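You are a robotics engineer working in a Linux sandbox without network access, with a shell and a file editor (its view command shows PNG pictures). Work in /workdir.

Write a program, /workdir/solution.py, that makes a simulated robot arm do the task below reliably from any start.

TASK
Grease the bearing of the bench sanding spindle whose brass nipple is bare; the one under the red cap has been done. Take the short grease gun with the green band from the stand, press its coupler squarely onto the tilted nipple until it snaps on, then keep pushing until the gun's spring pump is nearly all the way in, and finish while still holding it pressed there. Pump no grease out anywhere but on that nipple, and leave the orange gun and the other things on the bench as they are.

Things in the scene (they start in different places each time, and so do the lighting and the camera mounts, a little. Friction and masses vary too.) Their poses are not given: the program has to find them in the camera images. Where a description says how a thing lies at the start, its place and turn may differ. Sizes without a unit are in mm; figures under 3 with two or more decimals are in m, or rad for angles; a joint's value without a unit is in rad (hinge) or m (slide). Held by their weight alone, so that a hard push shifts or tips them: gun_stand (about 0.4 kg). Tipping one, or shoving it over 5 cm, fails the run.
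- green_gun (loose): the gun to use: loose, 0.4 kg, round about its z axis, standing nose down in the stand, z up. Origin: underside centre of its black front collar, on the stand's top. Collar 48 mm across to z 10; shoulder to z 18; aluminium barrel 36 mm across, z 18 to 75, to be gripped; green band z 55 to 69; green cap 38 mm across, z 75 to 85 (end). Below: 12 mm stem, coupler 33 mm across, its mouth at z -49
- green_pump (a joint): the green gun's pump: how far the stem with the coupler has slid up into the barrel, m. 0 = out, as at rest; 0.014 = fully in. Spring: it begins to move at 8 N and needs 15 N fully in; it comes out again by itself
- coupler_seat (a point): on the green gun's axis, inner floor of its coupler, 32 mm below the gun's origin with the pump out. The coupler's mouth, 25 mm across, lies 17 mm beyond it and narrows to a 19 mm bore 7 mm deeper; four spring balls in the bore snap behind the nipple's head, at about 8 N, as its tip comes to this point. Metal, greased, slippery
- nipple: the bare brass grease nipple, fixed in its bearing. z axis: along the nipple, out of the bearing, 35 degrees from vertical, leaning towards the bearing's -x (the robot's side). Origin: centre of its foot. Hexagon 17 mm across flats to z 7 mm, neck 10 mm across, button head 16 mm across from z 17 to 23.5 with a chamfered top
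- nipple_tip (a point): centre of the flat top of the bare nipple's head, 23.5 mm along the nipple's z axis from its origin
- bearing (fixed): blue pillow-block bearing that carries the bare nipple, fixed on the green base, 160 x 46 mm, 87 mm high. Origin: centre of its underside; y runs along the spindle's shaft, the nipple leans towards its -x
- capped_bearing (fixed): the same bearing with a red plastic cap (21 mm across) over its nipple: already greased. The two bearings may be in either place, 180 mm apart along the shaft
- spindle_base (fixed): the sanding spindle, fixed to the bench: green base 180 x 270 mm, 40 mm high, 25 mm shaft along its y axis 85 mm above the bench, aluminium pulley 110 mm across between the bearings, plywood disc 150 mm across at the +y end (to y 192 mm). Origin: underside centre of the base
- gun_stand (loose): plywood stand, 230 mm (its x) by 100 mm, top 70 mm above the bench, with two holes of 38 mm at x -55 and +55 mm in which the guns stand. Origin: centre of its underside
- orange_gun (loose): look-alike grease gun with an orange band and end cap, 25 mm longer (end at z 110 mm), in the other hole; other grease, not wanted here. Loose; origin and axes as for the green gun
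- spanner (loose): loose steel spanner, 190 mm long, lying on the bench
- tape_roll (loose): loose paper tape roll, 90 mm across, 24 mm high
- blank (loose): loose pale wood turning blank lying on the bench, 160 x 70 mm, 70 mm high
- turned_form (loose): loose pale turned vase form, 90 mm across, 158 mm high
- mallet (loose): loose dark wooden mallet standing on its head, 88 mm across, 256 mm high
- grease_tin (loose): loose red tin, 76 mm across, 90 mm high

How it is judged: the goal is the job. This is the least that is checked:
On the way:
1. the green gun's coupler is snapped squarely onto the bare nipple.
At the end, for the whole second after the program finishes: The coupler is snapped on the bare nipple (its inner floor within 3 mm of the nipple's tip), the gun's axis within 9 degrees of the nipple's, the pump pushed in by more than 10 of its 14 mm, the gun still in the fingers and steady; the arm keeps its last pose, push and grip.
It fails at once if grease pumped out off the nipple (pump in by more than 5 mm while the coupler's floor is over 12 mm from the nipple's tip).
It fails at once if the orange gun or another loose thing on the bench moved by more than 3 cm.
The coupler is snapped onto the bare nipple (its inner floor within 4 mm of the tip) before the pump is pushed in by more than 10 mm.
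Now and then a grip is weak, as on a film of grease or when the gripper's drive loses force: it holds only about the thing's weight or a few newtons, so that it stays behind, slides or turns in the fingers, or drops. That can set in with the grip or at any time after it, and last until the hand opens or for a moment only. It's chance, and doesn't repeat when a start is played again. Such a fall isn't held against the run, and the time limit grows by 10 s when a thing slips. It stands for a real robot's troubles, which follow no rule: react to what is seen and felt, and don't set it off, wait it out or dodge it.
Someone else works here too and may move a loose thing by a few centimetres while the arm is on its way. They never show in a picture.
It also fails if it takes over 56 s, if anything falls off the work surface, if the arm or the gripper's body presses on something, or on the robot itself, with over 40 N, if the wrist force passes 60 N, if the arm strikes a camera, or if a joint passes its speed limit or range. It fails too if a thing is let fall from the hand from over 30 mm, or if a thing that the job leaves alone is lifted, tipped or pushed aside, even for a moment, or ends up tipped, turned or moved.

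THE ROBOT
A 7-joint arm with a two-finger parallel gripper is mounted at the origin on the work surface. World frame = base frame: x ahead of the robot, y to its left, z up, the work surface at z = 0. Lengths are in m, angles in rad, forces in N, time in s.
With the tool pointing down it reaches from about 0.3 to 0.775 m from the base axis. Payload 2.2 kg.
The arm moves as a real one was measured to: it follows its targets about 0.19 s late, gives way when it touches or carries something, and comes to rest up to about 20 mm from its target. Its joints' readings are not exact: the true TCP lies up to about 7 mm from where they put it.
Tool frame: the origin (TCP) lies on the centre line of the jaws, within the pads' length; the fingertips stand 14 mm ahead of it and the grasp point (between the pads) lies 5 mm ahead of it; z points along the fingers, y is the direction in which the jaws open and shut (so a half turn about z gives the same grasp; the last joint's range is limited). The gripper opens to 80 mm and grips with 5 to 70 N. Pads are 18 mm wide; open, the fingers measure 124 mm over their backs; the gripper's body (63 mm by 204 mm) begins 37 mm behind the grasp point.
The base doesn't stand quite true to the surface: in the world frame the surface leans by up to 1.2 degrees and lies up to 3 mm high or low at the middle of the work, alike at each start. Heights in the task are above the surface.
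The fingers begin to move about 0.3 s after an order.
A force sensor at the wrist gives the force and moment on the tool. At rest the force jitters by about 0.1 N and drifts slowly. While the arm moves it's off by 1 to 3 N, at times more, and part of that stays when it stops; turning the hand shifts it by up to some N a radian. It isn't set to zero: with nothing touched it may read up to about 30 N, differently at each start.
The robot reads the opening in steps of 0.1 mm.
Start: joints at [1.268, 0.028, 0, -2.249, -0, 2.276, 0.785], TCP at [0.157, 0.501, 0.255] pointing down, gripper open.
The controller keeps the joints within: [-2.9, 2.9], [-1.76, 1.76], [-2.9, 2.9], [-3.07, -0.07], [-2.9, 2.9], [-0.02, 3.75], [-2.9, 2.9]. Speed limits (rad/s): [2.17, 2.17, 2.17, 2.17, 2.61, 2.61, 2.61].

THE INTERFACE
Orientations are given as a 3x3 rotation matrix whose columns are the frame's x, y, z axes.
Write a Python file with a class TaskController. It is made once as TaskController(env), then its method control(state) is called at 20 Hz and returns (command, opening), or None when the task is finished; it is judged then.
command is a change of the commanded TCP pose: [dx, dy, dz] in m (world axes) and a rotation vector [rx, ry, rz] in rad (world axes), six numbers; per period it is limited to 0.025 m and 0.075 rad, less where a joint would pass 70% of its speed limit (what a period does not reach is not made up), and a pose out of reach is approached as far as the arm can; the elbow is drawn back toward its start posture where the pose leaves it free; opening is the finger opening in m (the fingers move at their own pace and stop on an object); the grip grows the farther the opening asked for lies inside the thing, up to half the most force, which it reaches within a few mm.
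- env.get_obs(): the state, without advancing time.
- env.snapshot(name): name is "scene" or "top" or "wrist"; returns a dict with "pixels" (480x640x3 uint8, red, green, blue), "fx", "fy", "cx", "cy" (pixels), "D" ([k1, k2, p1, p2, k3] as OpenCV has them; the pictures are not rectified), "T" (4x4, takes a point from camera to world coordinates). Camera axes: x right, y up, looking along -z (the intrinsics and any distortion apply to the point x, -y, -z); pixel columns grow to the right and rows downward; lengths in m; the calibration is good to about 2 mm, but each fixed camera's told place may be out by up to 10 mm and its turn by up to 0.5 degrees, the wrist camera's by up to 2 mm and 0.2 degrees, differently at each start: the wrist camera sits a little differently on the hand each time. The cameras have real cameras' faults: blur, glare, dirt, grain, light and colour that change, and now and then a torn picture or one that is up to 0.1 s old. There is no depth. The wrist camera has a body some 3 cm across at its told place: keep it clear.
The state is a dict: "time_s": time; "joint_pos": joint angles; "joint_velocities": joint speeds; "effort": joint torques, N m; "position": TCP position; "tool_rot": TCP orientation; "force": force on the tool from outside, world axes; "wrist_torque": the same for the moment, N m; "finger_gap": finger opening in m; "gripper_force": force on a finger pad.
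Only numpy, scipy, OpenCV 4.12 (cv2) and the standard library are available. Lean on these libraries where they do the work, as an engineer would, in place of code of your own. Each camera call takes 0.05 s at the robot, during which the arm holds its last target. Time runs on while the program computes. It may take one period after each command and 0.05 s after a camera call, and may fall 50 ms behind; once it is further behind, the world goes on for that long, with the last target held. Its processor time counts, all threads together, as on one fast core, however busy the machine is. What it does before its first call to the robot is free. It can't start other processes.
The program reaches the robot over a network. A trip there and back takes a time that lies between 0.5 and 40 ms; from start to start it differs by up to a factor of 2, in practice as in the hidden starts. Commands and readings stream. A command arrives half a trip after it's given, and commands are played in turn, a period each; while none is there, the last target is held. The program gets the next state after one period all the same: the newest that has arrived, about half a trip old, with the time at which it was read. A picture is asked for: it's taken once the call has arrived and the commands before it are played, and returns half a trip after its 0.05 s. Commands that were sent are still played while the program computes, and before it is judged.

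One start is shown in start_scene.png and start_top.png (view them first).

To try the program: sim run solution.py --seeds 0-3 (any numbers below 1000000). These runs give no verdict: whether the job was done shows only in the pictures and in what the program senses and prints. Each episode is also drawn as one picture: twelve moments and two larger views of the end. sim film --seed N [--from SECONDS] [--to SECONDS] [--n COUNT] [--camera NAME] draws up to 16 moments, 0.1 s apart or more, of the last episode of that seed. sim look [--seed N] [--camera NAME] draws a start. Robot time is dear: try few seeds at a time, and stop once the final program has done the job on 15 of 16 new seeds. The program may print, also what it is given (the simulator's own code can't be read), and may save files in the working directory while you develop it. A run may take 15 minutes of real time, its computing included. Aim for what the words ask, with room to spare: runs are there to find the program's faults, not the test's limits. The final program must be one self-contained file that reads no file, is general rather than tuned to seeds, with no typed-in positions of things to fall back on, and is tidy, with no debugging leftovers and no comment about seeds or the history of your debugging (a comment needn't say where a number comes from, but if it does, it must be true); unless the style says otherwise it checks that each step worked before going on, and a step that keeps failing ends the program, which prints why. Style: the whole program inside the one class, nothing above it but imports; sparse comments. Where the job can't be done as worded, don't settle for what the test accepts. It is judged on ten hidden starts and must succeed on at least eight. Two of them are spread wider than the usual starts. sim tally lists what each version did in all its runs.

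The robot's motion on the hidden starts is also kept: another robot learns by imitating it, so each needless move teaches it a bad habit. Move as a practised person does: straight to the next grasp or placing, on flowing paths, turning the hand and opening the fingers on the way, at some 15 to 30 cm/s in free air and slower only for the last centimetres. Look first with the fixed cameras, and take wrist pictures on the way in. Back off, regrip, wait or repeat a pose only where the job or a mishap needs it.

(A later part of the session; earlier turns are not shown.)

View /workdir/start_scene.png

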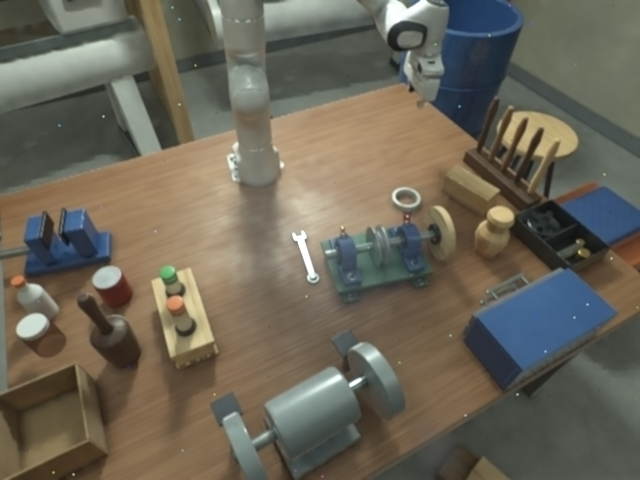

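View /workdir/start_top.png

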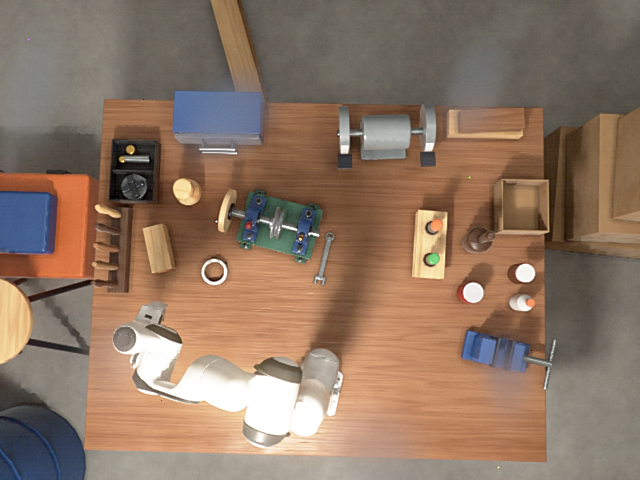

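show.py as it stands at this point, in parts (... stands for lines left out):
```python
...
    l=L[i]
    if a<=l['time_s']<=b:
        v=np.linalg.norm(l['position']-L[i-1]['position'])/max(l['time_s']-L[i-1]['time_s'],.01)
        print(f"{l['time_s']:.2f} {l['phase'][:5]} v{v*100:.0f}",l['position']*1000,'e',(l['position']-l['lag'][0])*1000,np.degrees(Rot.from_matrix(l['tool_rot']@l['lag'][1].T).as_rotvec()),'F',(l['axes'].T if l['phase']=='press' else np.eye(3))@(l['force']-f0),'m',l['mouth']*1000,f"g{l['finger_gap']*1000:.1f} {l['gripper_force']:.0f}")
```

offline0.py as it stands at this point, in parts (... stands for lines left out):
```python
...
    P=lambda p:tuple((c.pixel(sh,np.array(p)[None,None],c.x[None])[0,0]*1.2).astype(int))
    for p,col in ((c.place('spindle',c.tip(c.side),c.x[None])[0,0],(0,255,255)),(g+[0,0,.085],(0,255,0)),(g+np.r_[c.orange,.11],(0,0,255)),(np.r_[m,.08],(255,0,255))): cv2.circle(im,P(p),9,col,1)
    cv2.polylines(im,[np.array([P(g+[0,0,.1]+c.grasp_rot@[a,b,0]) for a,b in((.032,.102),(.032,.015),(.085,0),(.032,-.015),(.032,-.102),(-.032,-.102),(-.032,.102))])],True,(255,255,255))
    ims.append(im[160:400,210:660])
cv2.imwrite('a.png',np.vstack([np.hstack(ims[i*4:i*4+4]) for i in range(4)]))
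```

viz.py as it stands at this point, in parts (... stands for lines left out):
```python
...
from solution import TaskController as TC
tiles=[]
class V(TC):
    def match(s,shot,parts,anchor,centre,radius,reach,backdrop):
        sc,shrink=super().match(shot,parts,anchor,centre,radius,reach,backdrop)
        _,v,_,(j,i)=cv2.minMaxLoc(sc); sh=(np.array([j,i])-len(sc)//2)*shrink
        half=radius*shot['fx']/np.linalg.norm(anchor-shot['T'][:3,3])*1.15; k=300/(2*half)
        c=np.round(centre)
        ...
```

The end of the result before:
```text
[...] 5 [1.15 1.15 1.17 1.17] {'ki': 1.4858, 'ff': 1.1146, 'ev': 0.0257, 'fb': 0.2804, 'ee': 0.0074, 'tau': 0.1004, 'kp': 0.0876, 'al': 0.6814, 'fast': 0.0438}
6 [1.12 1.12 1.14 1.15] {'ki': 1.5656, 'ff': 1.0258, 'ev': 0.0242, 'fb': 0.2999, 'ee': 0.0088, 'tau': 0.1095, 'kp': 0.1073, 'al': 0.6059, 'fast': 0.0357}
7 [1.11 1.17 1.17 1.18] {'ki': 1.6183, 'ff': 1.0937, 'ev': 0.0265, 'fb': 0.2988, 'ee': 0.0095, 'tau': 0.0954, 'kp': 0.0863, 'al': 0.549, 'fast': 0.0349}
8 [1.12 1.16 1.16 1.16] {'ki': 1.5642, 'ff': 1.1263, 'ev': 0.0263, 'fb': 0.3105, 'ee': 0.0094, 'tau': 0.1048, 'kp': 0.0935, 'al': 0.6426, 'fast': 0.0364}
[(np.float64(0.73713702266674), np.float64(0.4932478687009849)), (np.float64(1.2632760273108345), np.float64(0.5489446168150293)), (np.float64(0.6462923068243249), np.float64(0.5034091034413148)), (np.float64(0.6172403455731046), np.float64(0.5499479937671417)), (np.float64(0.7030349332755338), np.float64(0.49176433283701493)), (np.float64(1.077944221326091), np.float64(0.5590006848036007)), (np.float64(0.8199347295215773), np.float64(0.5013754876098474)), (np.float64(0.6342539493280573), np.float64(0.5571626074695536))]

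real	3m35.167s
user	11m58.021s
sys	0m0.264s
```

```bash
cd /workdir; sed -i 's/G = dict(.*/G = dict(ki=1.4, ff=1.0, ev=0.026, fb=0.3, ee=0.009, tau=0.1, kp=0.1, al=0.55, fast=0.04)/' solution.py; python3 - <<'E'
import pickle,numpy as np,glob
np.set_printoptions(precision=1,suppress=True,linewidth=220,floatmode='fixed')
for f in sorted(glob.glob('d/run_*')):
    d=pickle.load(open(f,'rb'));x=d['log'][-1]['x']*1000
    print(f,'top',x[:6],'scene',x[6:12],'wr',x[12:18],'\n   q',x[18:25],'sp',x[25:29],'gun',x[29:32],'grip',x[32:])
E
python3 - <<'E'
import sys;sys.path.insert(0,'/workdir')
import os;os.chdir('/workdir')
s=open('viz.py').read().replace("c.first={","c.orange=d['orange'];c.model_stand();c.state={'finger_gap':.07};c.first={");open('viz.py','w').write(s)
E
python3 viz.py f81f7 1:b 3:s 9:d 12:h 14:h 16:h 18:h 20:h 20:d 22:h 24:h 24:d 25:h 0:d
```

View /workdir/a.png

```text
d/run_08c3e.pkl top [ 0.7 -4.3  0.5 -1.2 -1.4  2.8] scene [-0.4 -5.1  0.7 -2.9  0.1  0.3] wr [-1.1 -1.2  0.0 -0.6  0.8 -0.2] 
   q [-1.3  1.4 -1.2 -1.5  2.7 -0.9  0.7] sp [ 510.0   56.3    2.8 -347.5] gun [ 340.9 -247.6   68.0] grip [-1.1 51.7 -3.3]
d/run_0b98b.pkl top [-4.3 -1.2  0.9  0.4  2.7  0.2] scene [-1.4  3.1  2.9  1.2  0.0 -2.8] wr [-0.2 -0.7  0.4 -0.2  0.1  0.5] 
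   q [ 1.0  1.3 -0.0 -2.9  1.8 -1.9 -1.2] sp [506.1 153.2   2.3  56.7] gun [ 471.0 -208.7   69.0] grip [ -0.6  50.1 -13.2]
d/run_e3101.pkl top [-1.3  3.0  8.1  2.8 -1.8  6.8] scene [-0.2 -3.4  1.3 -2.7 -0.8 -5.6] wr [-0.6 -1.1  0.7  0.0  0.8  0.0] 
   q [-0.8  1.3  0.8 -3.9  5.5 -0.7  0.1] sp [ 585.3   57.7    2.7 -295.5] gun [ 539.5 -401.6   68.2] grip [  0.4  48.0 -12.7]
d/run_f378f.pkl top [ 1.4 -4.3 -0.1 -4.3 -0.2  3.7] scene [-3.1  0.3  8.9 -1.3  1.8 -6.6] wr [-0.8 -0.3  1.0 -0.2  1.9  0.1] 
   q [ 2.1 -0.6  1.9 -1.9  6.2 -0.8  0.4] sp [ 595.9   51.9   -0.5 -111.5] gun [ 509.1 -393.7   68.3] grip [-2.4 50.4 -6.8]
d/run_f81f7.pkl top [ 5.3  3.8  2.6  2.8 -6.1  3.1] scene [-0.6  8.5  6.8  3.3 -0.9 -3.4] wr [0.0 0.0 0.0 0.0 0.0 0.0] 
   q [ 2.2  3.9  2.5 -6.4  3.5 -2.1 -0.0] sp [657.4  73.8   1.9 308.3] gun [ 625.8 -262.8   70.5] grip [-1.7 44.3 -5.0]
[(0, 'top', 'survey', 0.0), (1, 'scene', 'survey', 0.0), (2, 'top', 'reach_gun', 2.7), (3, 'scene', 'reach_gun', 3.7), (4, 'wrist', 'reach_gun', 4.0), (5, 'top', 'reach_gun', 4.2), (6, 'wrist', 'reach_gun', 4.4), (7, 'scene', 'reach_gun', 4.6), (8, 'wrist', 'reach_gun', 4.8), (9, 'top', 'reach_gun', 4.9), (10, 'wrist', 'reach_gun', 5.1), (11, 'wrist', 'carry', 8.0), (12, 'scene', 'carry', 8.1), (13, 'wrist', 'carry', 8.5), (14, 'scene', 'carry', 9.9), (15, 'wrist', 'carry', 10.3), (16, 'top', 'carry', 10.5), (17, 'wrist', 'carry', 10.7), (18, 'scene', 'carry', 10.9), (19, 'wrist', 'carry', 11.2), (20, 'top', 'carry', 11.3), (21, 'wrist', 'carry', 11.5), (22, 'scene', 'carry', 11.7), (23, 'wrist', 'carry', 12.0), (24, 'top', 'carry', 12.2), (25, 'scene', 'carry', 12.4), (26, 'wrist', 'job', 18.6), (27, 'scene', 'job', 18.6)]
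```

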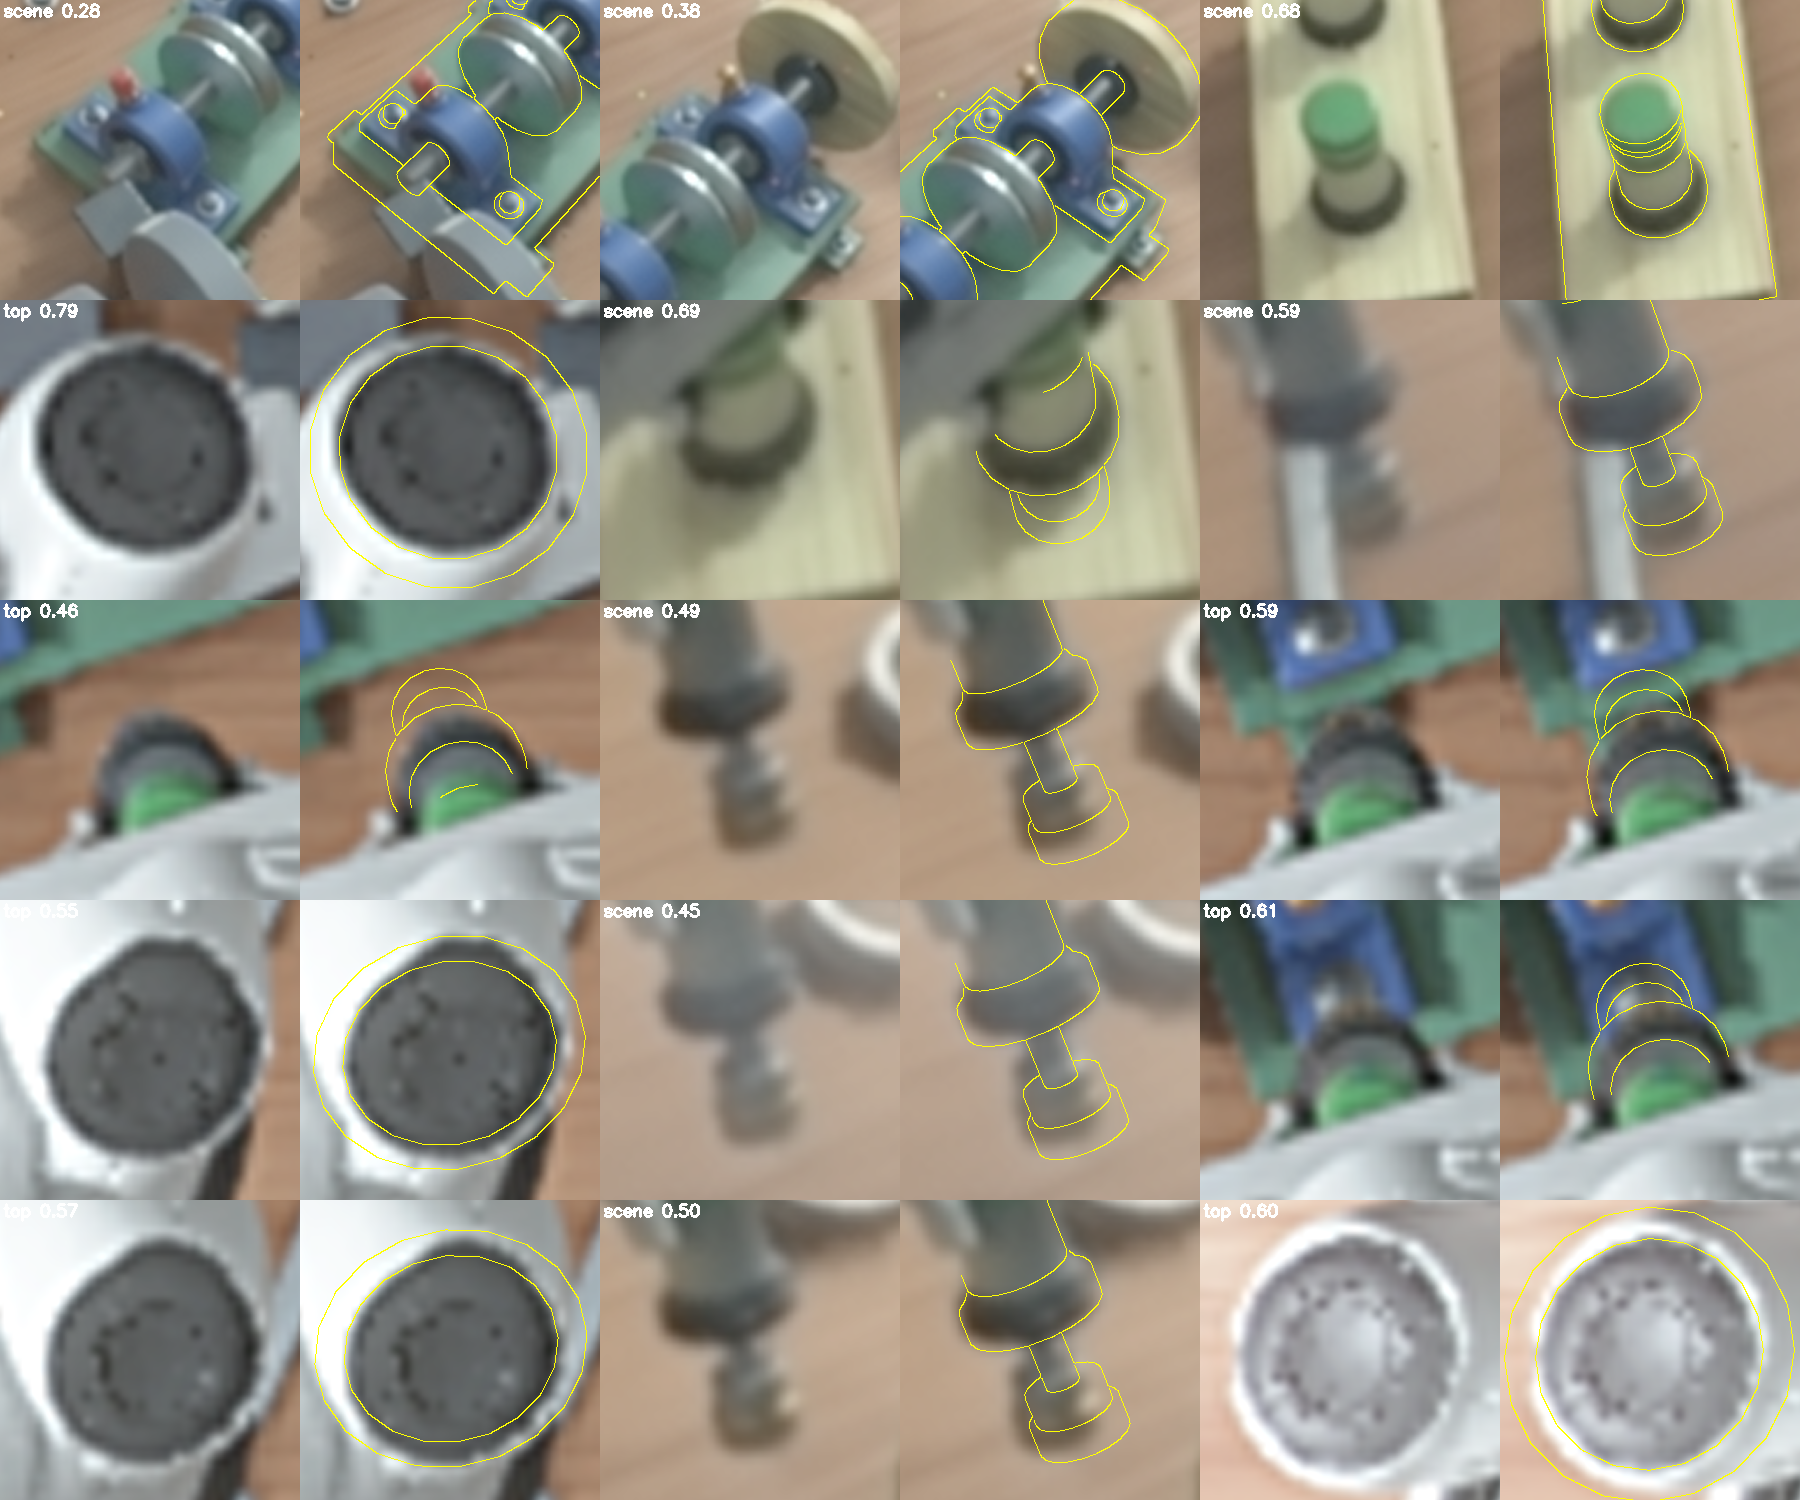

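```bash
cd /workdir; cp solution.py v1.py; python3 - <<'E'
s=open('solution.py').read()
def rep(a,b):
    global s
    assert s.count(a)==1,(s.count(a),a); s=s.replace(a,b)
def between(a,b,new):
    global s
    i=s.index(a);j=s.index(b,i); s=s[:i]+new+s[j:]
between("    def job(self):","    def survey",'''    def job(self):
        self.survey()
        for _ in range(4):
            try:
                yield from self.reach_gun()
                yield from self.grip()
                yield from self.carry()
                yield from self.couple()
                return
            except self.Slipped as why:
                print(f"At {self.state['time_s']:.1f} s: {why}; gripping again")
                yield from self.put_back()
        raise self.Failed("the gun will not stay in the fingers")

''')
between("    def reach_gun(self):","    # ---- poses",'''    def reach_gun(self):
        start, turn = self.ref
        grasp = lambda: self.to_reading(self.x[self.GUN] + self.grasp_z * self.UP) - 0.005 * self.grasp_rot[:, 2]
        if np.linalg.norm(start - grasp()) > 0.2:
            middle = (start + grasp()) / 2
            middle[:2] *= max(1.0, 0.46 / np.hypot(*middle[:2]))
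            middle[2] = 0.27
            route = lambda: [start, middle] + [grasp() + h * self.UP for h in (0.16, 0.10, 0.05, 0.0)]
        else:
            route = lambda: [start] + [grasp() + h * self.UP for h in (0.06, 0.04, 0.0)]
        looks, seen, tare = [0.4, 0.24, 0.19, 0.15, 0.12, 0.095, 0.075, 0.06, 0.047], 1.0, None
        for point, done, left in self.glide(route, 0.28, 0.02, 1.4):
            if looks and left < looks[0]:
                looks = [due for due in looks if due < left]
                shot = self.shoot("top" if left > 0.3 else self.next_camera())
                if shot["name"] == "top":
                    self.see_disc(shot)
                elif self.see_standing_gun(shot):
                    seen = left
            if left < 0.2:
                self.opening = 0.072
            if left < 0.03 and seen > 0.2:
                raise self.Failed("the gun is not to be seen from close by")
            tare = self.resting_force() if left > 0.012 else tare
            if left < 0.05 and (self.force - tare)[2] > 4:
                break
            yield point, self.blend(turn, self.grasp_rot, done / max(done + left - 0.1, 0.01))
        self.tare = tare

    def grip(self):
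        self.opening = 0.02
        point, rot = self.ref
        for _ in range(40):
            if (self.force - self.tare)[2] > 3:
                point = point + 0.01 * self.DT * self.UP
            yield point, rot
            if self.state["gripper_force"] > 25:
                break
        if not 0.033 < self.state["finger_gap"] < 0.039:
            raise self.Slipped("the fingers did not close on the barrel")
        self.attach_gun()

    def carry(self):
        turn = self.ref[1]
        start = self.ref[0] + turn @ self.in_hand(self.MOUTH)
        ground = self.state["position"][2]

        def route():
            tip, axes = self.nipple_pose()
            # Come in a little to one side, so that the gun does not hide the nipple from the wrist camera.
            aside = -axes @ self.about("z", self.spin)[:, 0]
            return [start, start + 0.05 * self.UP, start + 0.13 * self.UP, np.r_[start[:2], 0.235]] + [
                tip + axes[:, 2] * out + aside * side
                for out, side in ((0.095, 0.035), (0.065, 0.018), (0.042, 0.012), (0.024, 0), (0.01, 0))]

        lifts, looks = [0.012, 0.028, 0.12], [0.22, 0.16, 0.125, 0.10, 0.08, 0.065, 0.052, 0.041, 0.031, 0.022, 0.013]
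        for point, done, left in self.glide(route, 0.26, 0.02, 1.3, careful=0.05):
            lifted = self.state["position"][2] - ground
            self.weight = min(4.0, 400 * done)
            if lifts and lifted > lifts[0]:
                lifts.pop(0)
                shot = self.shoot("scene" if self.blind or len(lifts) == 1 else "wrist")
                self.see_held_gun(shot, lifted < 0.1)
                if lifted < 0.05 and self.slack() > 0.008:
                    raise self.Slipped("the gun stayed behind")
            elif looks and left < looks[0]:
                looks = [due for due in looks if due < left]
                self.look_at_work()
            self.check_hold()
            rot = self.blend(turn, self.press_rot(), (done - 0.08) / max(done + left - 0.15, 0.01))
            yield self.hand_for(point, self.within_reach(point, rot))

    def couple(self):
        for _ in range(3):
            if (yield from self.enter(self.nipple_pose, self.press_rot, 0.009, 6.5, self.look_at_work)):
                if (yield from self.pump()):
                    return
            print(f"At {self.state['time_s']:.1f} s: the coupler is not on the nipple; aiming again")
            yield from self.aim_again()
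        raise self.Failed("the coupler does not go onto the nipple")

    def enter(self, pose, rot, depth, limit, look):
        """Feed the coupler along the -z axis of a pose until it is in; feel around if it lands on an edge."""
        origin, axes = pose()
        self.aim = axes.T @ (self.ref[0] + self.ref[1] @ self.in_hand(self.MOUTH) - origin)
        self.tare = self.resting_force()
        search, stalled, pushed = None, 0, 0
        for tick in range(240):
            self.check_hold()
            origin, axes = pose()
            load, mouth = self.contact(origin, axes)
            if tick % 8 == 4 and search is None:
                look()
            if np.linalg.norm(mouth[:2]) > 0.014 and mouth[2] < 0.002:
                return False
            if mouth[2] < -depth - self.slack():
                return True
            if search is None:
                stalled = stalled + 1 if load[2] > limit - 1.5 else 0
                if stalled > 5:
                    search = (self.aim[:2].copy(), mouth[2], 0.0)
                self.yield_sideways(load)
                self.feed(load, limit, 0.02)
            else:
                centre, level, angle = search
                radius = 0.002 + 0.0008 * angle
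                if radius > 0.011:
                    return False
                # Only the wall of the opening can push sideways this hard on the slippery coupler.
                pushed = pushed + 1 if np.linalg.norm(load[:2]) > 4 else 0
                if pushed > 2 and mouth[2] < -depth / 3:
                    self.aim[:2] = mouth[:2]
                    return True
                self.aim[:2] = centre + radius * np.array([np.cos(angle), np.sin(angle)]) * min(1.0, angle)
                search = (centre, level, angle + min(0.016 / radius, 4.0) * self.DT)
                if mouth[2] < level - 0.003:
                    self.aim[:2], search, stalled = mouth[:2], None, 0
                self.feed(load, 4.0, 0.01)
            self.pressing = (axes[:, 2], load[2]) if load[2] > 2 or search else None
            yield self.hand_for(origin + axes @ self.aim, self.within_reach(origin + axes @ mouth, rot()))
        return False

    def pump(self):
        centre, held = self.aim[:2].copy(), 0
        for tick in range(200):
            self.check_hold()
            tip, axes = self.nipple_pose()
            load, mouth = self.contact(tip, axes)
            if tick % 12 == 0 or held == 2:
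                self.see_held_gun(self.shoot("scene" if self.blind else "wrist"))
            if np.linalg.norm(mouth[:2]) > 0.014 or mouth[2] < -0.046 - self.slack():
                return False
            self.yield_sideways(load)
            self.aim[:2] = np.clip(self.aim[:2], centre - 0.005, centre + 0.005)
            self.feed(load, self.PUSH, 0.025)
            self.pressing = (axes[:, 2], load[2])
            along = -(self.state["tool_rot"] @ self.about("y", self.x[self.GRIP][2]))[:, 2] @ axes[:, 2]
            good = self.PUSH - 1.5 < load[2] < self.PUSH + 5 and mouth[2] < -0.024 and along > np.cos(np.radians(6))
            held = held + 1 if good else 0
            if held > 10:
                return True
            yield self.hand_for(tip + axes @ self.aim, self.within_reach(tip + axes @ mouth, self.press_rot()))
        return False

    def aim_again(self):
        yield from self.withdraw(*self.nipple_pose())
        start = self.ref[0] + self.ref[1] @ self.in_hand(self.MOUTH)
        self.loosen_grip_estimate()

        def route():
            tip, axes = self.nipple_pose()
            aside = -axes @ self.about("z", self.spin)[:, 0]
            return [start] + [tip + axes[:, 2] * out + aside * side
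                              for out, side in ((0.07, 0.02), (0.042, 0.012), (0.024, 0), (0.01, 0))]

        for tick, (point, _, _) in enumerate(self.glide(route, 0.06, 0.02, 1.0)):
            if tick % 4 == 3:
                self.look_at_work()
            self.check_hold()
            yield self.hand_for(point, self.within_reach(point, self.press_rot()))

    def withdraw(self, origin, axes):
        """Draw the coupler straight back out of contact."""
        point, rot = self.ref
        out = 0.02 - axes[:, 2] @ (point + rot @ self.in_hand(self.MOUTH) - origin)
        for _ in range(int(out / 0.003)):
            point = point + 0.003 * axes[:, 2]
            self.pressing = (axes[:, 2], 0.0)
            yield point, rot
        self.pressing = None

    def put_back(self):
        """Stand the gun in its hole again and let go, which gives a fresh grip."""
        hole = lambda: (self.to_reading(self.smooth[self.GUN]), np.eye(3))
        upright = lambda: self.grasp_rot @ self.about("y", self.grasp_pitch - self.smooth[self.GRIP][2])
        look = lambda: self.see_held_gun(self.shoot("scene" if self.blind else "wrist"), True)
        if self.holding and self.state["finger_gap"] > 0.03:
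            if self.pressing is not None:
                yield from self.withdraw(*self.nipple_pose())
            start, turn = self.ref[0] + self.ref[1] @ self.in_hand(self.MOUTH), self.ref[1]
            if np.linalg.norm((start - hole()[0])[:2]) > 0.02:
                route = lambda: [start, np.r_[start[:2], 0.22]] + [hole()[0] + h * self.UP for h in (0.17, 0.09, 0.012)]
                for tick, (point, done, left) in enumerate(self.glide(route, 0.22, 0.02, 1.2)):
                    if tick % 7 == 6:
                        look()
                    yield self.hand_for(point, self.blend(turn, upright(), done / max(done + left - 0.1, 0.01)))
            self.held_pitch = None
            if not (yield from self.enter(hole, upright, 0.006, 5.0, look)):
                raise self.Failed("the gun does not go back into the stand")
            for _ in range(100):
                load, mouth = self.contact(*hole())
                if mouth[2] < -0.052 or (load[2] > 4.5 and mouth[2] < -0.04):
                    break
                self.yield_sideways(load)
                self.feed(load, 9.0, 0.05, 0.006)
                self.pressing = (self.UP, 0.0) if load[2] > 2 else None
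                yield self.hand_for(hole()[0] + self.aim, upright())
        self.holding, self.pressing, self.weight, self.opening = False, None, 0.0, 0.072
        self.ref = (self.state["position"].copy(), self.ref[1])
        for _ in range(30):
            if self.state["finger_gap"] > 0.06:
                break
            yield self.ref
        self.P[self.GUN, self.GUN] += np.diag([0.003, 0.003, 0]) ** 2

    def contact(self, origin, axes):
        return axes.T @ (self.force - self.tare), axes.T @ (self.mouth_pose()[0] - origin)

    def feed(self, load, limit, speed, gain=0.003):
        self.aim[2] -= np.clip(gain * (limit - load[2]) * (2 if load[2] < 2 else 1), -0.015, speed) * self.DT

    def yield_sideways(self, load):
        self.aim[:2] += np.clip(0.002 * (load[:2] - np.clip(load[:2], -1, 1)), -0.008, 0.008) * self.DT
        if load[2] < 1 and self.pressing is None:
            self.aim[:2] -= 0.1 * self.aim[:2] * (self.aim[2] > 0.002)

    def resting_force(self):
        return np.mean(self.forces[-8:], 0)

    def slack(self):
        """How far the gun could slide back before its end cap meets the palm."""
        _, height, pitch = self.x[self.GRIP]
        return max(0.0, (0.037 - 0.018 * abs(np.sin(pitch))) / np.cos(pitch) - (0.085 - height))

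    def check_hold(self):
        if self.state["finger_gap"] < 0.03:
            raise self.Slipped("the gun has left the fingers")
        if self.held_pitch is not None and abs(self.x[self.GRIP][2] - self.held_pitch) > np.radians(20):
            raise self.Slipped("the gun has turned in the fingers")

''')
between("    def press_rot(self):","    def lean_needed",'''    def press_rot(self):
        return self.nipple_pose()[1] @ self.about("z", self.spin) @ self.DOWN @ self.about("y", -self.smooth[self.GRIP][2])

''')
between("    def within_reach(","    # ---- motion",'''    def within_reach(self, mouth, rot):
        return Rotation.from_rotvec(self.nipple_pose()[1][:, 1] * self.lean_needed(*self.hand_for(mouth, rot))).as_matrix() @ rot

    def plan_grasp(self, top, scene):
        """Jaws in the plane of the nipple's lean, where weight cannot turn the gun in them.

        A nipple too near the base for that is served with the gun held at a slant instead.
        """
        tip, axes = self.nipple_pose()
        lean = self.lean_needed(tip + 0.104 * axes[:, 2], axes @ self.DOWN)
        self.spin, pitch = (np.pi / 2, 0.0) if lean < 0.08 else (0.0, min(lean - 0.04, 0.26))
        gun = self.x[self.GUN][:2]
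        mallet = self.find_mallet(top, scene)

        def cost(yaw):
            into = self.about("z", yaw)[:2, :2].T
            gaps = [np.linalg.norm(into @ self.orange - [0.07 + 0.08 * pitch, 0]) - 0.04]
            for centre, radius in ((self.orange, 0.02), (mallet - gun, 0.02)):
                outside = np.abs(into @ centre - [0.07 * pitch, 0]) - [0.033, 0.102]
                gaps.append(np.linalg.norm(np.maximum(outside, 0)) + min(outside.max(), 0) - radius)
            crowding = np.sum(np.maximum(np.array([0.02, 0.033, 0.04]) - gaps, 0) ** 2)
            return 2e4 * crowding + abs(yaw - self.x[self.SPINDLE][3] - self.spin)

        yaw = min(np.radians(np.arange(-70, 81, 3)), key=cost)
        self.grasp_rot = self.about("z", yaw) @ self.DOWN @ self.about("y", -pitch)
        self.grasp_pitch, self.grasp_z = pitch, self.GRASP_Z + 0.018 * pitch

''')
rep("GRASP_Z = 0.052","GRASP_Z = 0.050")
rep("    G = dict(ki=1.4, ff=1.0, ev=0.026, fb=0.3, ee=0.009, tau=0.1, kp=0.1, al=0.55, fast=0.04)\n","")
rep('state, now, G = self.state, self.state["time_s"], self.G','state, now = self.state, self.state["time_s"]')
for a,b in (('G["tau"]','0.1'),('2.5 * G["fast"]','0.1'),('G["fast"]','0.04'),('G["ki"]','1.4'),('G["kp"]','0.1'),('G["al"]','0.55')): rep(a,b)
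between("        slide = np.clip(G","        boost = give",'''        sliding = inverse @ self.speed if self.pressing is None else np.zeros(7)
        slide = np.tanh(sliding / 0.026) + 0.3 * np.tanh(inverse @ error / 0.009)
''')
rep("def glide(self, route, top_speed, end_speed, braking):","def glide(self, route, top_speed, end_speed, braking, careful=0.0):")
rep("end_speed + braking * left)","end_speed + braking * left, 0.09 if done < careful else 1)")
rep("        self.opening = 0.08\n","        self.opening = 0.08\n        self.holding = self.blind = False\n        self.looks = 0\n")
rep("self.reset(self.GRIP, [0, self.GRASP_Z,","self.reset(self.GRIP, [0, self.grasp_z,")
rep("        centre = self.GRASP_Z * self.UP","        centre = self.grasp_z * self.UP")
rep("        self.fuse(-miss, H, np.diag([0.001, 0.0007]) ** 2)\n        self.smooth = self.x.copy()\n",'''        self.fuse(-miss, H, np.diag([0.001, 0.0007]) ** 2)
        self.smooth = self.x.copy()
        self.holding, self.held_pitch = True, self.x[self.GRIP][2]

    def loosen_grip_estimate(self):
        self.P[self.GRIP, self.GRIP] += np.diag([0.001, 0.005, 0.08]) ** 2
''')
# seeing
rep('''        shot["D"] = np.asarray(shot["D"], float)
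        return shot
''','''        shot["D"] = np.asarray(shot["D"], float)
        if name == "wrist":
            self.blind = shot["pixels"][::8, ::8].mean() < 4
        return shot

    def next_camera(self):
        self.looks += 1
        return ("scene", "top")[self.looks % 2] if self.blind else ("wrist", "scene", "wrist", "top")[self.looks % 4]

    def look_at_work(self):
        shot = self.shoot(self.next_camera())
        self.see_held_gun(shot)
        if shot["name"] == "wrist":
            self.see_nipple(shot)
        elif shot["name"] == "top":
            self.see_disc(shot)
''')
rep('''        top, scene = self.shoot("top"), self.shoot("scene")
''','''        top, scene = self.shoot("top"), self.shoot("scene")
        self.shoot("wrist")
''')
between("    def match(","    def observe(",'''    def match(self, shot, parts, anchor, centre, radius, reach, backdrop, detail=36):
        """Scores of the rendered parts for shifts around their expected place, and a shift's size in pixels.

        Without a backdrop colour, the parts are matched to what has changed since the first picture.
        """
        half = radius * shot["fx"] / np.linalg.norm(anchor - shot["T"][:3, 3])
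        shrink = max(1, int(np.ceil(half / detail)))
        n, m, pad = int(half / shrink) + 1, int(np.clip(reach / shrink, 3, 70)), 5
        middle = np.round(centre) + (shrink + 1) % 2 / 2

        def window(image, k):
            patch = cv2.getRectSubPix(image, ((2 * k + 1) * shrink,) * 2, tuple(middle))
            return cv2.resize(patch.astype(np.float32), (2 * k + 1,) * 2, interpolation=cv2.INTER_AREA)

        def edges(image):
            tones = self.tones(cv2.GaussianBlur(image.astype(np.float32), (0, 0), 0.7))
            return (tones - cv2.GaussianBlur(tones, (0, 0), 2.5))[pad:-pad, pad:-pad]

        colours, cover, hidden = self.render(shot, parts, middle - (n + pad) * shrink, 2 * (n + pad) + 1, shrink)
        mask = (cv2.dilate(cover, np.ones((5, 5))) > 0.3) & ~hidden
        mask = mask[pad:-pad, pad:-pad] & (np.hypot(*np.mgrid[-n:n + 1, -n:n + 1]) <= n)
        if mask.sum() < 0.6 * n * n:
            return np.zeros((3, 3), np.float32), shrink
        image, before = edges(window(shot["pixels"], n + m + pad)), 0
        if backdrop is None:
            first = self.first[shot["name"]]
            backdrop = window(first, n + pad)
            colours *= np.median(first[120:360:8, 160:480:8], axis=(0, 1)) / self.WOOD
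            image, before = image - edges(window(first, n + m + pad)), edges(backdrop)
        # A lens blurs light, not grey levels, which makes dark things look slimmer.
        blur = lambda a: cv2.GaussianBlur(a, (0, 0), 0.2 + self.BLUR[shot["name"]] / shrink)
        light = blur(colours ** 2 / np.maximum(cover, 1e-3)[..., None]) + (1 - blur(cover))[..., None] * np.square(backdrop)
        template = (edges(np.sqrt(np.maximum(light, 0))) - before) * mask[..., None]
        energy = cv2.matchTemplate(np.sum(image ** 2, 2), mask.astype(np.float32), cv2.TM_CCORR) + 1e-4 * mask.sum()
        return cv2.matchTemplate(image, template, cv2.TM_CCORR) / np.sqrt(energy * np.sum(template ** 2) + 1e-9), shrink

    def in_world(self, shot, models):
        parts = []
        for frame, model in models:
            corners = self.place(frame, np.vstack([p for _, p, _ in model]), self.x[None], shot)[0]
            pieces = np.split(corners, np.cumsum([len(p) for _, p, _ in model])[:-1])
            parts += [(layer, p, colour) for (layer, _, colour), p in zip(model, pieces)]
        return parts

''')
rep("canvas[..., 3:].astype(np.float32) / 255","canvas[..., 3].astype(np.float32) / 255")
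rep('{"top": 0.3, "scene": 0.8, "wrist": 0.4}','{"top": 0.5, "scene": 1.1, "wrist": 0.6}')
rep("        parts = [(layer, self.place(f, p, now, shot)[0], c) for f, m in ((frame, model), *extra) for layer, p, c in m]\n","        parts = self.in_world(shot, [(frame, model), *extra])\n")
rep("        slope, = [np.array([scores[i, j + 1] - scores[i, j - 1], scores[i + 1, j] - scores[i - 1, j]]) / 2]","        slope = np.array([scores[i, j + 1] - scores[i, j - 1], scores[i + 1, j] - scores[i - 1, j]]) / 2")
between("        if surprise > 16:","        self.fuse(miss, H, noise)",'''        if surprise > 14:
            if not roam or score < least + 0.05:
                return False
            if frame == "held":
                self.loosen_grip_estimate()
            else:
                self.P[self.GUN, self.GUN] += np.diag([roam, roam, 0]) ** 2
''')
between("    def see_held_gun","    def see_nipple",'''    def see_held_gun(self, shot, over_stand=False):
        wrist = shot["name"] == "wrist"
        if wrist and self.blind:
            return
        model = self.gun_model[3:] if over_stand else self.gun_model
        hand = [("tool", self.hand_model(0.038))]
        backdrop = self.PALE if over_stand else self.WOOD if wrist else None
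        spots = (([0.018, 0, 0.01], 0.024), ([0.018, 0, 0.062], 0.012)) if wrist else (([0, 0, -0.012], 0.045),)
        self.P[self.GRIP, self.GRIP] += np.diag([0.0001, 0.0003, 0.003]) ** 2
        find = lambda: [self.observe(shot, "held", model, a, r, backdrop, 0.4, 0.0008, 0.005, hand) for a, r in spots]
        if not find()[0] and shot["name"] != "top" and self.search_grip(shot, model, hand, backdrop):
            find()

    def search_grip(self, shot, model, hand, backdrop):
        """Try whether the gun has slid or turned far in the fingers; adopt a clearly better fit."""
        kept = self.x[self.GRIP].copy()
        anchor = self.place("held", [0, 0, 0.01], self.x[None], shot)
        centre = self.pixel(shot, anchor, self.x[None])[0, 0]
        trials = [kept] + [np.array([kept[0], self.grasp_z + slide, self.grasp_pitch + pitch])
                           for slide in (0, 0.009, 0.018) for pitch in np.radians(np.arange(-36, 37, 9))]
        scores = []
        for self.x[self.GRIP] in trials:
            parts = self.in_world(shot, [("held", model), *hand])
            scores.append(self.match(shot, parts, anchor[0, 0], centre, 0.06, 0, backdrop, 32)[0].max())
        best = int(np.argmax(scores))
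        self.x[self.GRIP] = kept
        self.report(shot, "search", None, scores[best], trials[best][1:] * [1, 0.0573], scores[0] * 100)
        if scores[best] < max(0.4, scores[0] + 0.12):
            return False
        self.x[self.GRIP] = trials[best]
        self.loosen_grip_estimate()
        return True

''')
between("    def find_mallet","XXXX","") if False else None
i=s.index("    def find_mallet"); s=s[:i]+'''    def find_mallet(self, top, scene):
        """Best place for the mallet around the gun. If it is farther off, a false find only turns the hand."""
        gun = self.x[self.GUN] * [1, 1, 0]
        offsets = np.mgrid[-0.2:0.2:0.005, -0.2:0.2:0.005, 0:1].reshape(3, -1).T
        offsets = offsets[(np.linalg.norm(offsets, axis=1) > 0.09) & (np.linalg.norm(offsets[:, :2] - self.orange, axis=1) > 0.09)]
        parts = [(1, self.drum(44, 0, 95, 38) + gun, (70, 48, 40)), (2, self.drum(15, 95, 256) + gun, (70, 48, 40))]
        total = 0
        for shot in (top, scene):
            where = self.pixel(shot, (gun + np.vstack([[0, 0, 0], offsets]) + 0.06 * self.UP)[None], self.x[None])[0]
            scores, shrink = self.match(shot, parts, gun, where[0], 0.08, 140, self.WOOD, 18)
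            shifts = ((where[1:] - where[0]) / shrink + len(scores) // 2).astype(np.float32)
            total = total + cv2.remap(cv2.dilate(scores, np.ones((3, 3))), shifts[None], None, cv2.INTER_LINEAR)[0]
        self.mallet_score = total.max()
        return (gun + offsets[np.argmax(total)])[:2]
'''
rep("(1, drum(33, 0, 0), (60, 60, 60))]","(1, np.vstack([drum(32, 0, 0), box((33, 33), (-12, 12), (16, 16))]), (60, 60, 60))]")
open('solution.py','w').write(s)
w=open('wrap.txt').read()
w=w.replace("'grip_and_lift','carry','press','put_back','lift'","'grip','carry','enter','pump','aim_again','put_back'").replace("if name=='wrist' and BLIND: s.real=dict(sh); sh['pixels']=sh['pixels']*0","if name=='wrist' and BLIND: s.real=dict(sh); sh['pixels']=sh['pixels']*0; s.blind=True")
w=w.replace("'q4min","'spin %.1f'%s.spin,'q4min").replace("orange=s.orange,","orange=s.orange,spin=s.spin,grasp_z=s.grasp_z,grasp_pitch=s.grasp_pitch,")
open('wrap.txt','w').write(w)
w=open('show.py').read().replace("l['phase']=='press'","l['phase'] in('enter','pump')");open('show.py','w').write(w)
w=open('offline0.py').read().replace("    ims.append","    print('   mallet',c.mallet_score,c.spin,c.grasp_pitch)\n    ims.append");open('offline0.py','w').write(w)
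w=open('viz.py').read().replace("reach,backdrop):","reach,backdrop,*a):").replace("reach,backdrop)\n","reach,backdrop,*a)\n        if a: return sc,shrink\n").replace("c.orange=d['orange'];","c.orange=d['orange'];c.grasp_z=d['grasp_z'];c.grasp_pitch=d['grasp_pitch'];");open('viz.py','w').write(w)
E
python3 offline0.py | cut -c1-200
```

View /workdir/a.png

```text
0 1.03 tto 0.60 [-17.6   7.4] 4 | tsp 0.58 [ 18.7 -11.6] 3 | tsp 0.58 [1.9 4. ] 0 | tst 0.86 [19.1 -8. ] 2 | ssp 0.28 | ssp 0.39 [-0.1 10.5] 2 | sst 0.69 [-0.7  8.5] 3 {-1: 0.44, 1: 0.01}
   mallet 0.4997590453268078 1.5707963267948966 0.0
1 0.79 tto 0.77 [ -3.7 -11.3] 2 | tsp 0.60 [ 5.9 11.5] 1 | tsp 0.51 [-0.6  2.5] 0 | tst 0.88 [6.8 6.1] 0 | ssp 0.68 [ 2.1 -8.6] 1 | ssp 0.67 [ 0.8 -2.4] 0 | sst 0.41 [-2.6  1.6] 1 {-1: 0.3, 1: -0.0}
   mallet 0.500107716393406 1.5707963267948966 0.0
2 0.67 tto 0.70 [ -3.2 -14.2] 3 | tsp 0.60 [3.9 8. ] 0 | tsp 0.57 [-0.8  5.3] 1 | tst 0.80 [6.1 8.7] 0 | ssp 0.55 [ 7.4 -6.6] 2 | ssp 0.56 [-4.1 -1.3] 1 | sst 0.56 [6.5 3.8] 3 {-1: 0.02, 1: 0.28}
   mallet 0.6591976930717446 1.5707963267948966 0.0
3 0.74 tto 0.74 [10.3 -2.1] 1 | tsp 0.64 [-10.9  -1.8] 1 | tsp 0.62 [-1.1 -2.6] 0 | tst 0.83 [-6.1 -0.6] 0 | ssp 0.51 [4.2 2. ] 0 | ssp 0.52 [-3.1  0.2] 0 | sst 0.48 [1.4 4.9] 1 {-1: 0.26, 1: -0.01}
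   mallet 0.5583154678427847 1.5707963267948966 0.0
4 0.66 tto 0.65 [ 0.5 -5.2] 0 | tsp 0.60 [0.5 4.7] 0 | tsp 0.50 [ 1.3 -1.9] 0 | tst 0.87 [-0.   1.1] 0 | ssp 0.40 [-1.2 -0.4] 0 | ssp 0.47 [0.7 0.1] 0 | sst 0.66 [-0.4 13. ] 7 {-1: 0.01, 1: 0.26}
   mallet 0.8164060896027318 1.5707963267948966 0.0
5 0.86 tto 0.75 [0.1 0.8] 0 | tsp 0.65 [ 1.1 -2.2] 0 | tsp 0.64 [ 2.1 -3.7] 0 | tst 0.86 [ 1.  -3.9] 0 | ssp 0.63 [ 1.8 -3. ] 0 | ssp 0.65 [-1.2 -1.3] 0 | sst 0.64 [-2.4 11.5] 6 {-1: 0.35, 1: -0.0}
   mallet 0.6636789407556984 1.5707963267948966 0.0
6 0.69 tto 0.61 [9.9 3. ] 1 | tsp 0.67 [-6.7  0.7] 0 | tsp 0.57 [-0.3 -2.2] 0 | tst 0.84 [-5.9 -5.9] 0 | ssp 0.63 [ 2.7 -2.3] 0 | ssp 0.52 [-2.3 -0.9] 0 | sst 0.60 [-0.6  5.3] 2 {-1: 0.04, 1: 0.48}
   mallet 0.4897876132843359 0.0 0.20239621105689612
7 0.81 tto 0.76 [ 4.8 -5. ] 1 | tsp 0.65 [-4.2  1.7] 0 | tsp 0.62 [-0.9 -1.7] 0 | tst 0.84 [-3.9  5.9] 0 | ssp 0.53 [ 6.6 11.1] 3 | ssp 0.53 [-2.   5.1] 2 | sst 0.35 [1.  8.4] 3 {-1: 0.01, 1: 0.33}
   mallet 0.427358835943044 1.5707963267948966 0.0
8 0.77 tto 0.75 [ 6.  -1.8] 0 | tsp 0.65 [-2.8 -1.5] 0 | tsp 0.67 [-0.4  3. ] 0 | tst 0.84 [-5.2  1.5] 0 | ssp 0.57 [-0.4 -8.3] 1 | ssp 0.59 [-4.6 -0.4] 1 | sst 0.41 [ 1.  -0.3] 0 {-1: 0.43, 1: 0.02}
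   mallet 0.5695535554063317 1.5707963267948966 0.0
9 0.69 tto 0.62 [ -3.9 -17.4] 4 | tsp 0.60 [ 7.5 16.1] 2 | tsp 0.53 [-0.3 -0. ] 0 | tst 0.82 [ 6.  14.3] 1 | ssp 0.33 [ 6.5 -7.4] 2 | ssp 0.43 [-1.4  0.1] 0 | sst 0.61 [0.3 4.1] 1 {-1: 0.02, 1: 0.34}
   mallet 0.5050538905096609 1.5707963267948966 0.0
10 0.63 tto 0.73 [-4.5 -3.6] 0 | tsp 0.66 [ 6.2 -2.8] 0 | tsp 0.67 [-0.7  3.6] 0 | tst 0.85 [5.  0.1] 0 | ssp 0.60 [11.5  3.4] 2 | ssp 0.66 [ 0.5 -0.1] 0 | sst 0.58 [-0.2  6.6] 2 {-1: 0.31, 1: 0.05}
   mallet 0.5482941815673601 1.5707963267948966 0.0
11 0.95 tto 0.67 [ 1.9 13.1] 2 | tsp 0.65 [ -0.6 -15.7] 1 | tsp 0.61 [-0.7 -2.9] 0 | tst 0.81 [ -2.5 -10.6] 0 | ssp 0.46 [-6.4  0. ] 1 | ssp 0.52 [-3.4  0.6] 1 | sst 0.61 [-2.1  5.1] 1 {-1: 0.0, 1: 0.
   mallet 0.45733220581485157 1.5707963267948966 0.0
12 0.99 tto 0.64 [-7.7 -8.2] 2 | tsp 0.65 [8.4 2.5] 0 | tsp 0.63 [0.5 2.9] 0 | tst 0.86 [7.8 4.6] 0 | ssp 0.51 [ 3.  10.9] 2 | ssp 0.30 [-4.4  1.8] 1 | sst 0.70 [-0.3  7.5] 2 {-1: 0.44, 1: 0.08}
   mallet 0.7340184737082625 1.5707963267948966 0.0
13 1.39 tto 0.67 [ -6.8 -14.1] 3 | tsp 0.57 [ 7.4 15. ] 2 | tsp 0.53 [ 0.4 -2.5] 0 | tst 0.83 [8.3 9. ] 1 | ssp 0.43 [-2.9 -4.5] 0 | ssp 0.54 [-2.  -0.2] 0 | sst 0.64 [2.1 3. ] 1 {-1: 0.36, 1: 0.01}
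   mallet 0.4068750121685052 1.5707963267948966 0.0
14 0.98 tto 0.70 [-6.2  3.9] 1 | tsp 0.67 [ 3.3 -0.6] 0 | tsp 0.60 [-1.2 -3.5] 0 | tst 0.87 [ 7.8 -5.8] 0 | ssp 0.31 [ 3.5 -5.5] 1 | ssp 0.31 [-0.6 -0.3] 0 | sst 0.61 [0.1 2.5] 0 {-1: 0.01, 1: 0.38}
   mallet 0.39502095460075237 1.5707963267948966 0.0
15 0.75 tto 0.71 [-6.5  2. ] 1 | tsp 0.62 [ 9.3 -8.6] 1 | tsp 0.59 [-0.6  3.1] 0 | tst 0.88 [4.4 0.1] 0 | ssp 0.26 | ssp 0.30 [1.8 1.8] 0 | sst 0.58 [1.5 5. ] 1 {-1: -0.0, 1: 0.36}
   mallet 0.43948308221072424 1.5707963267948966 0.0
```

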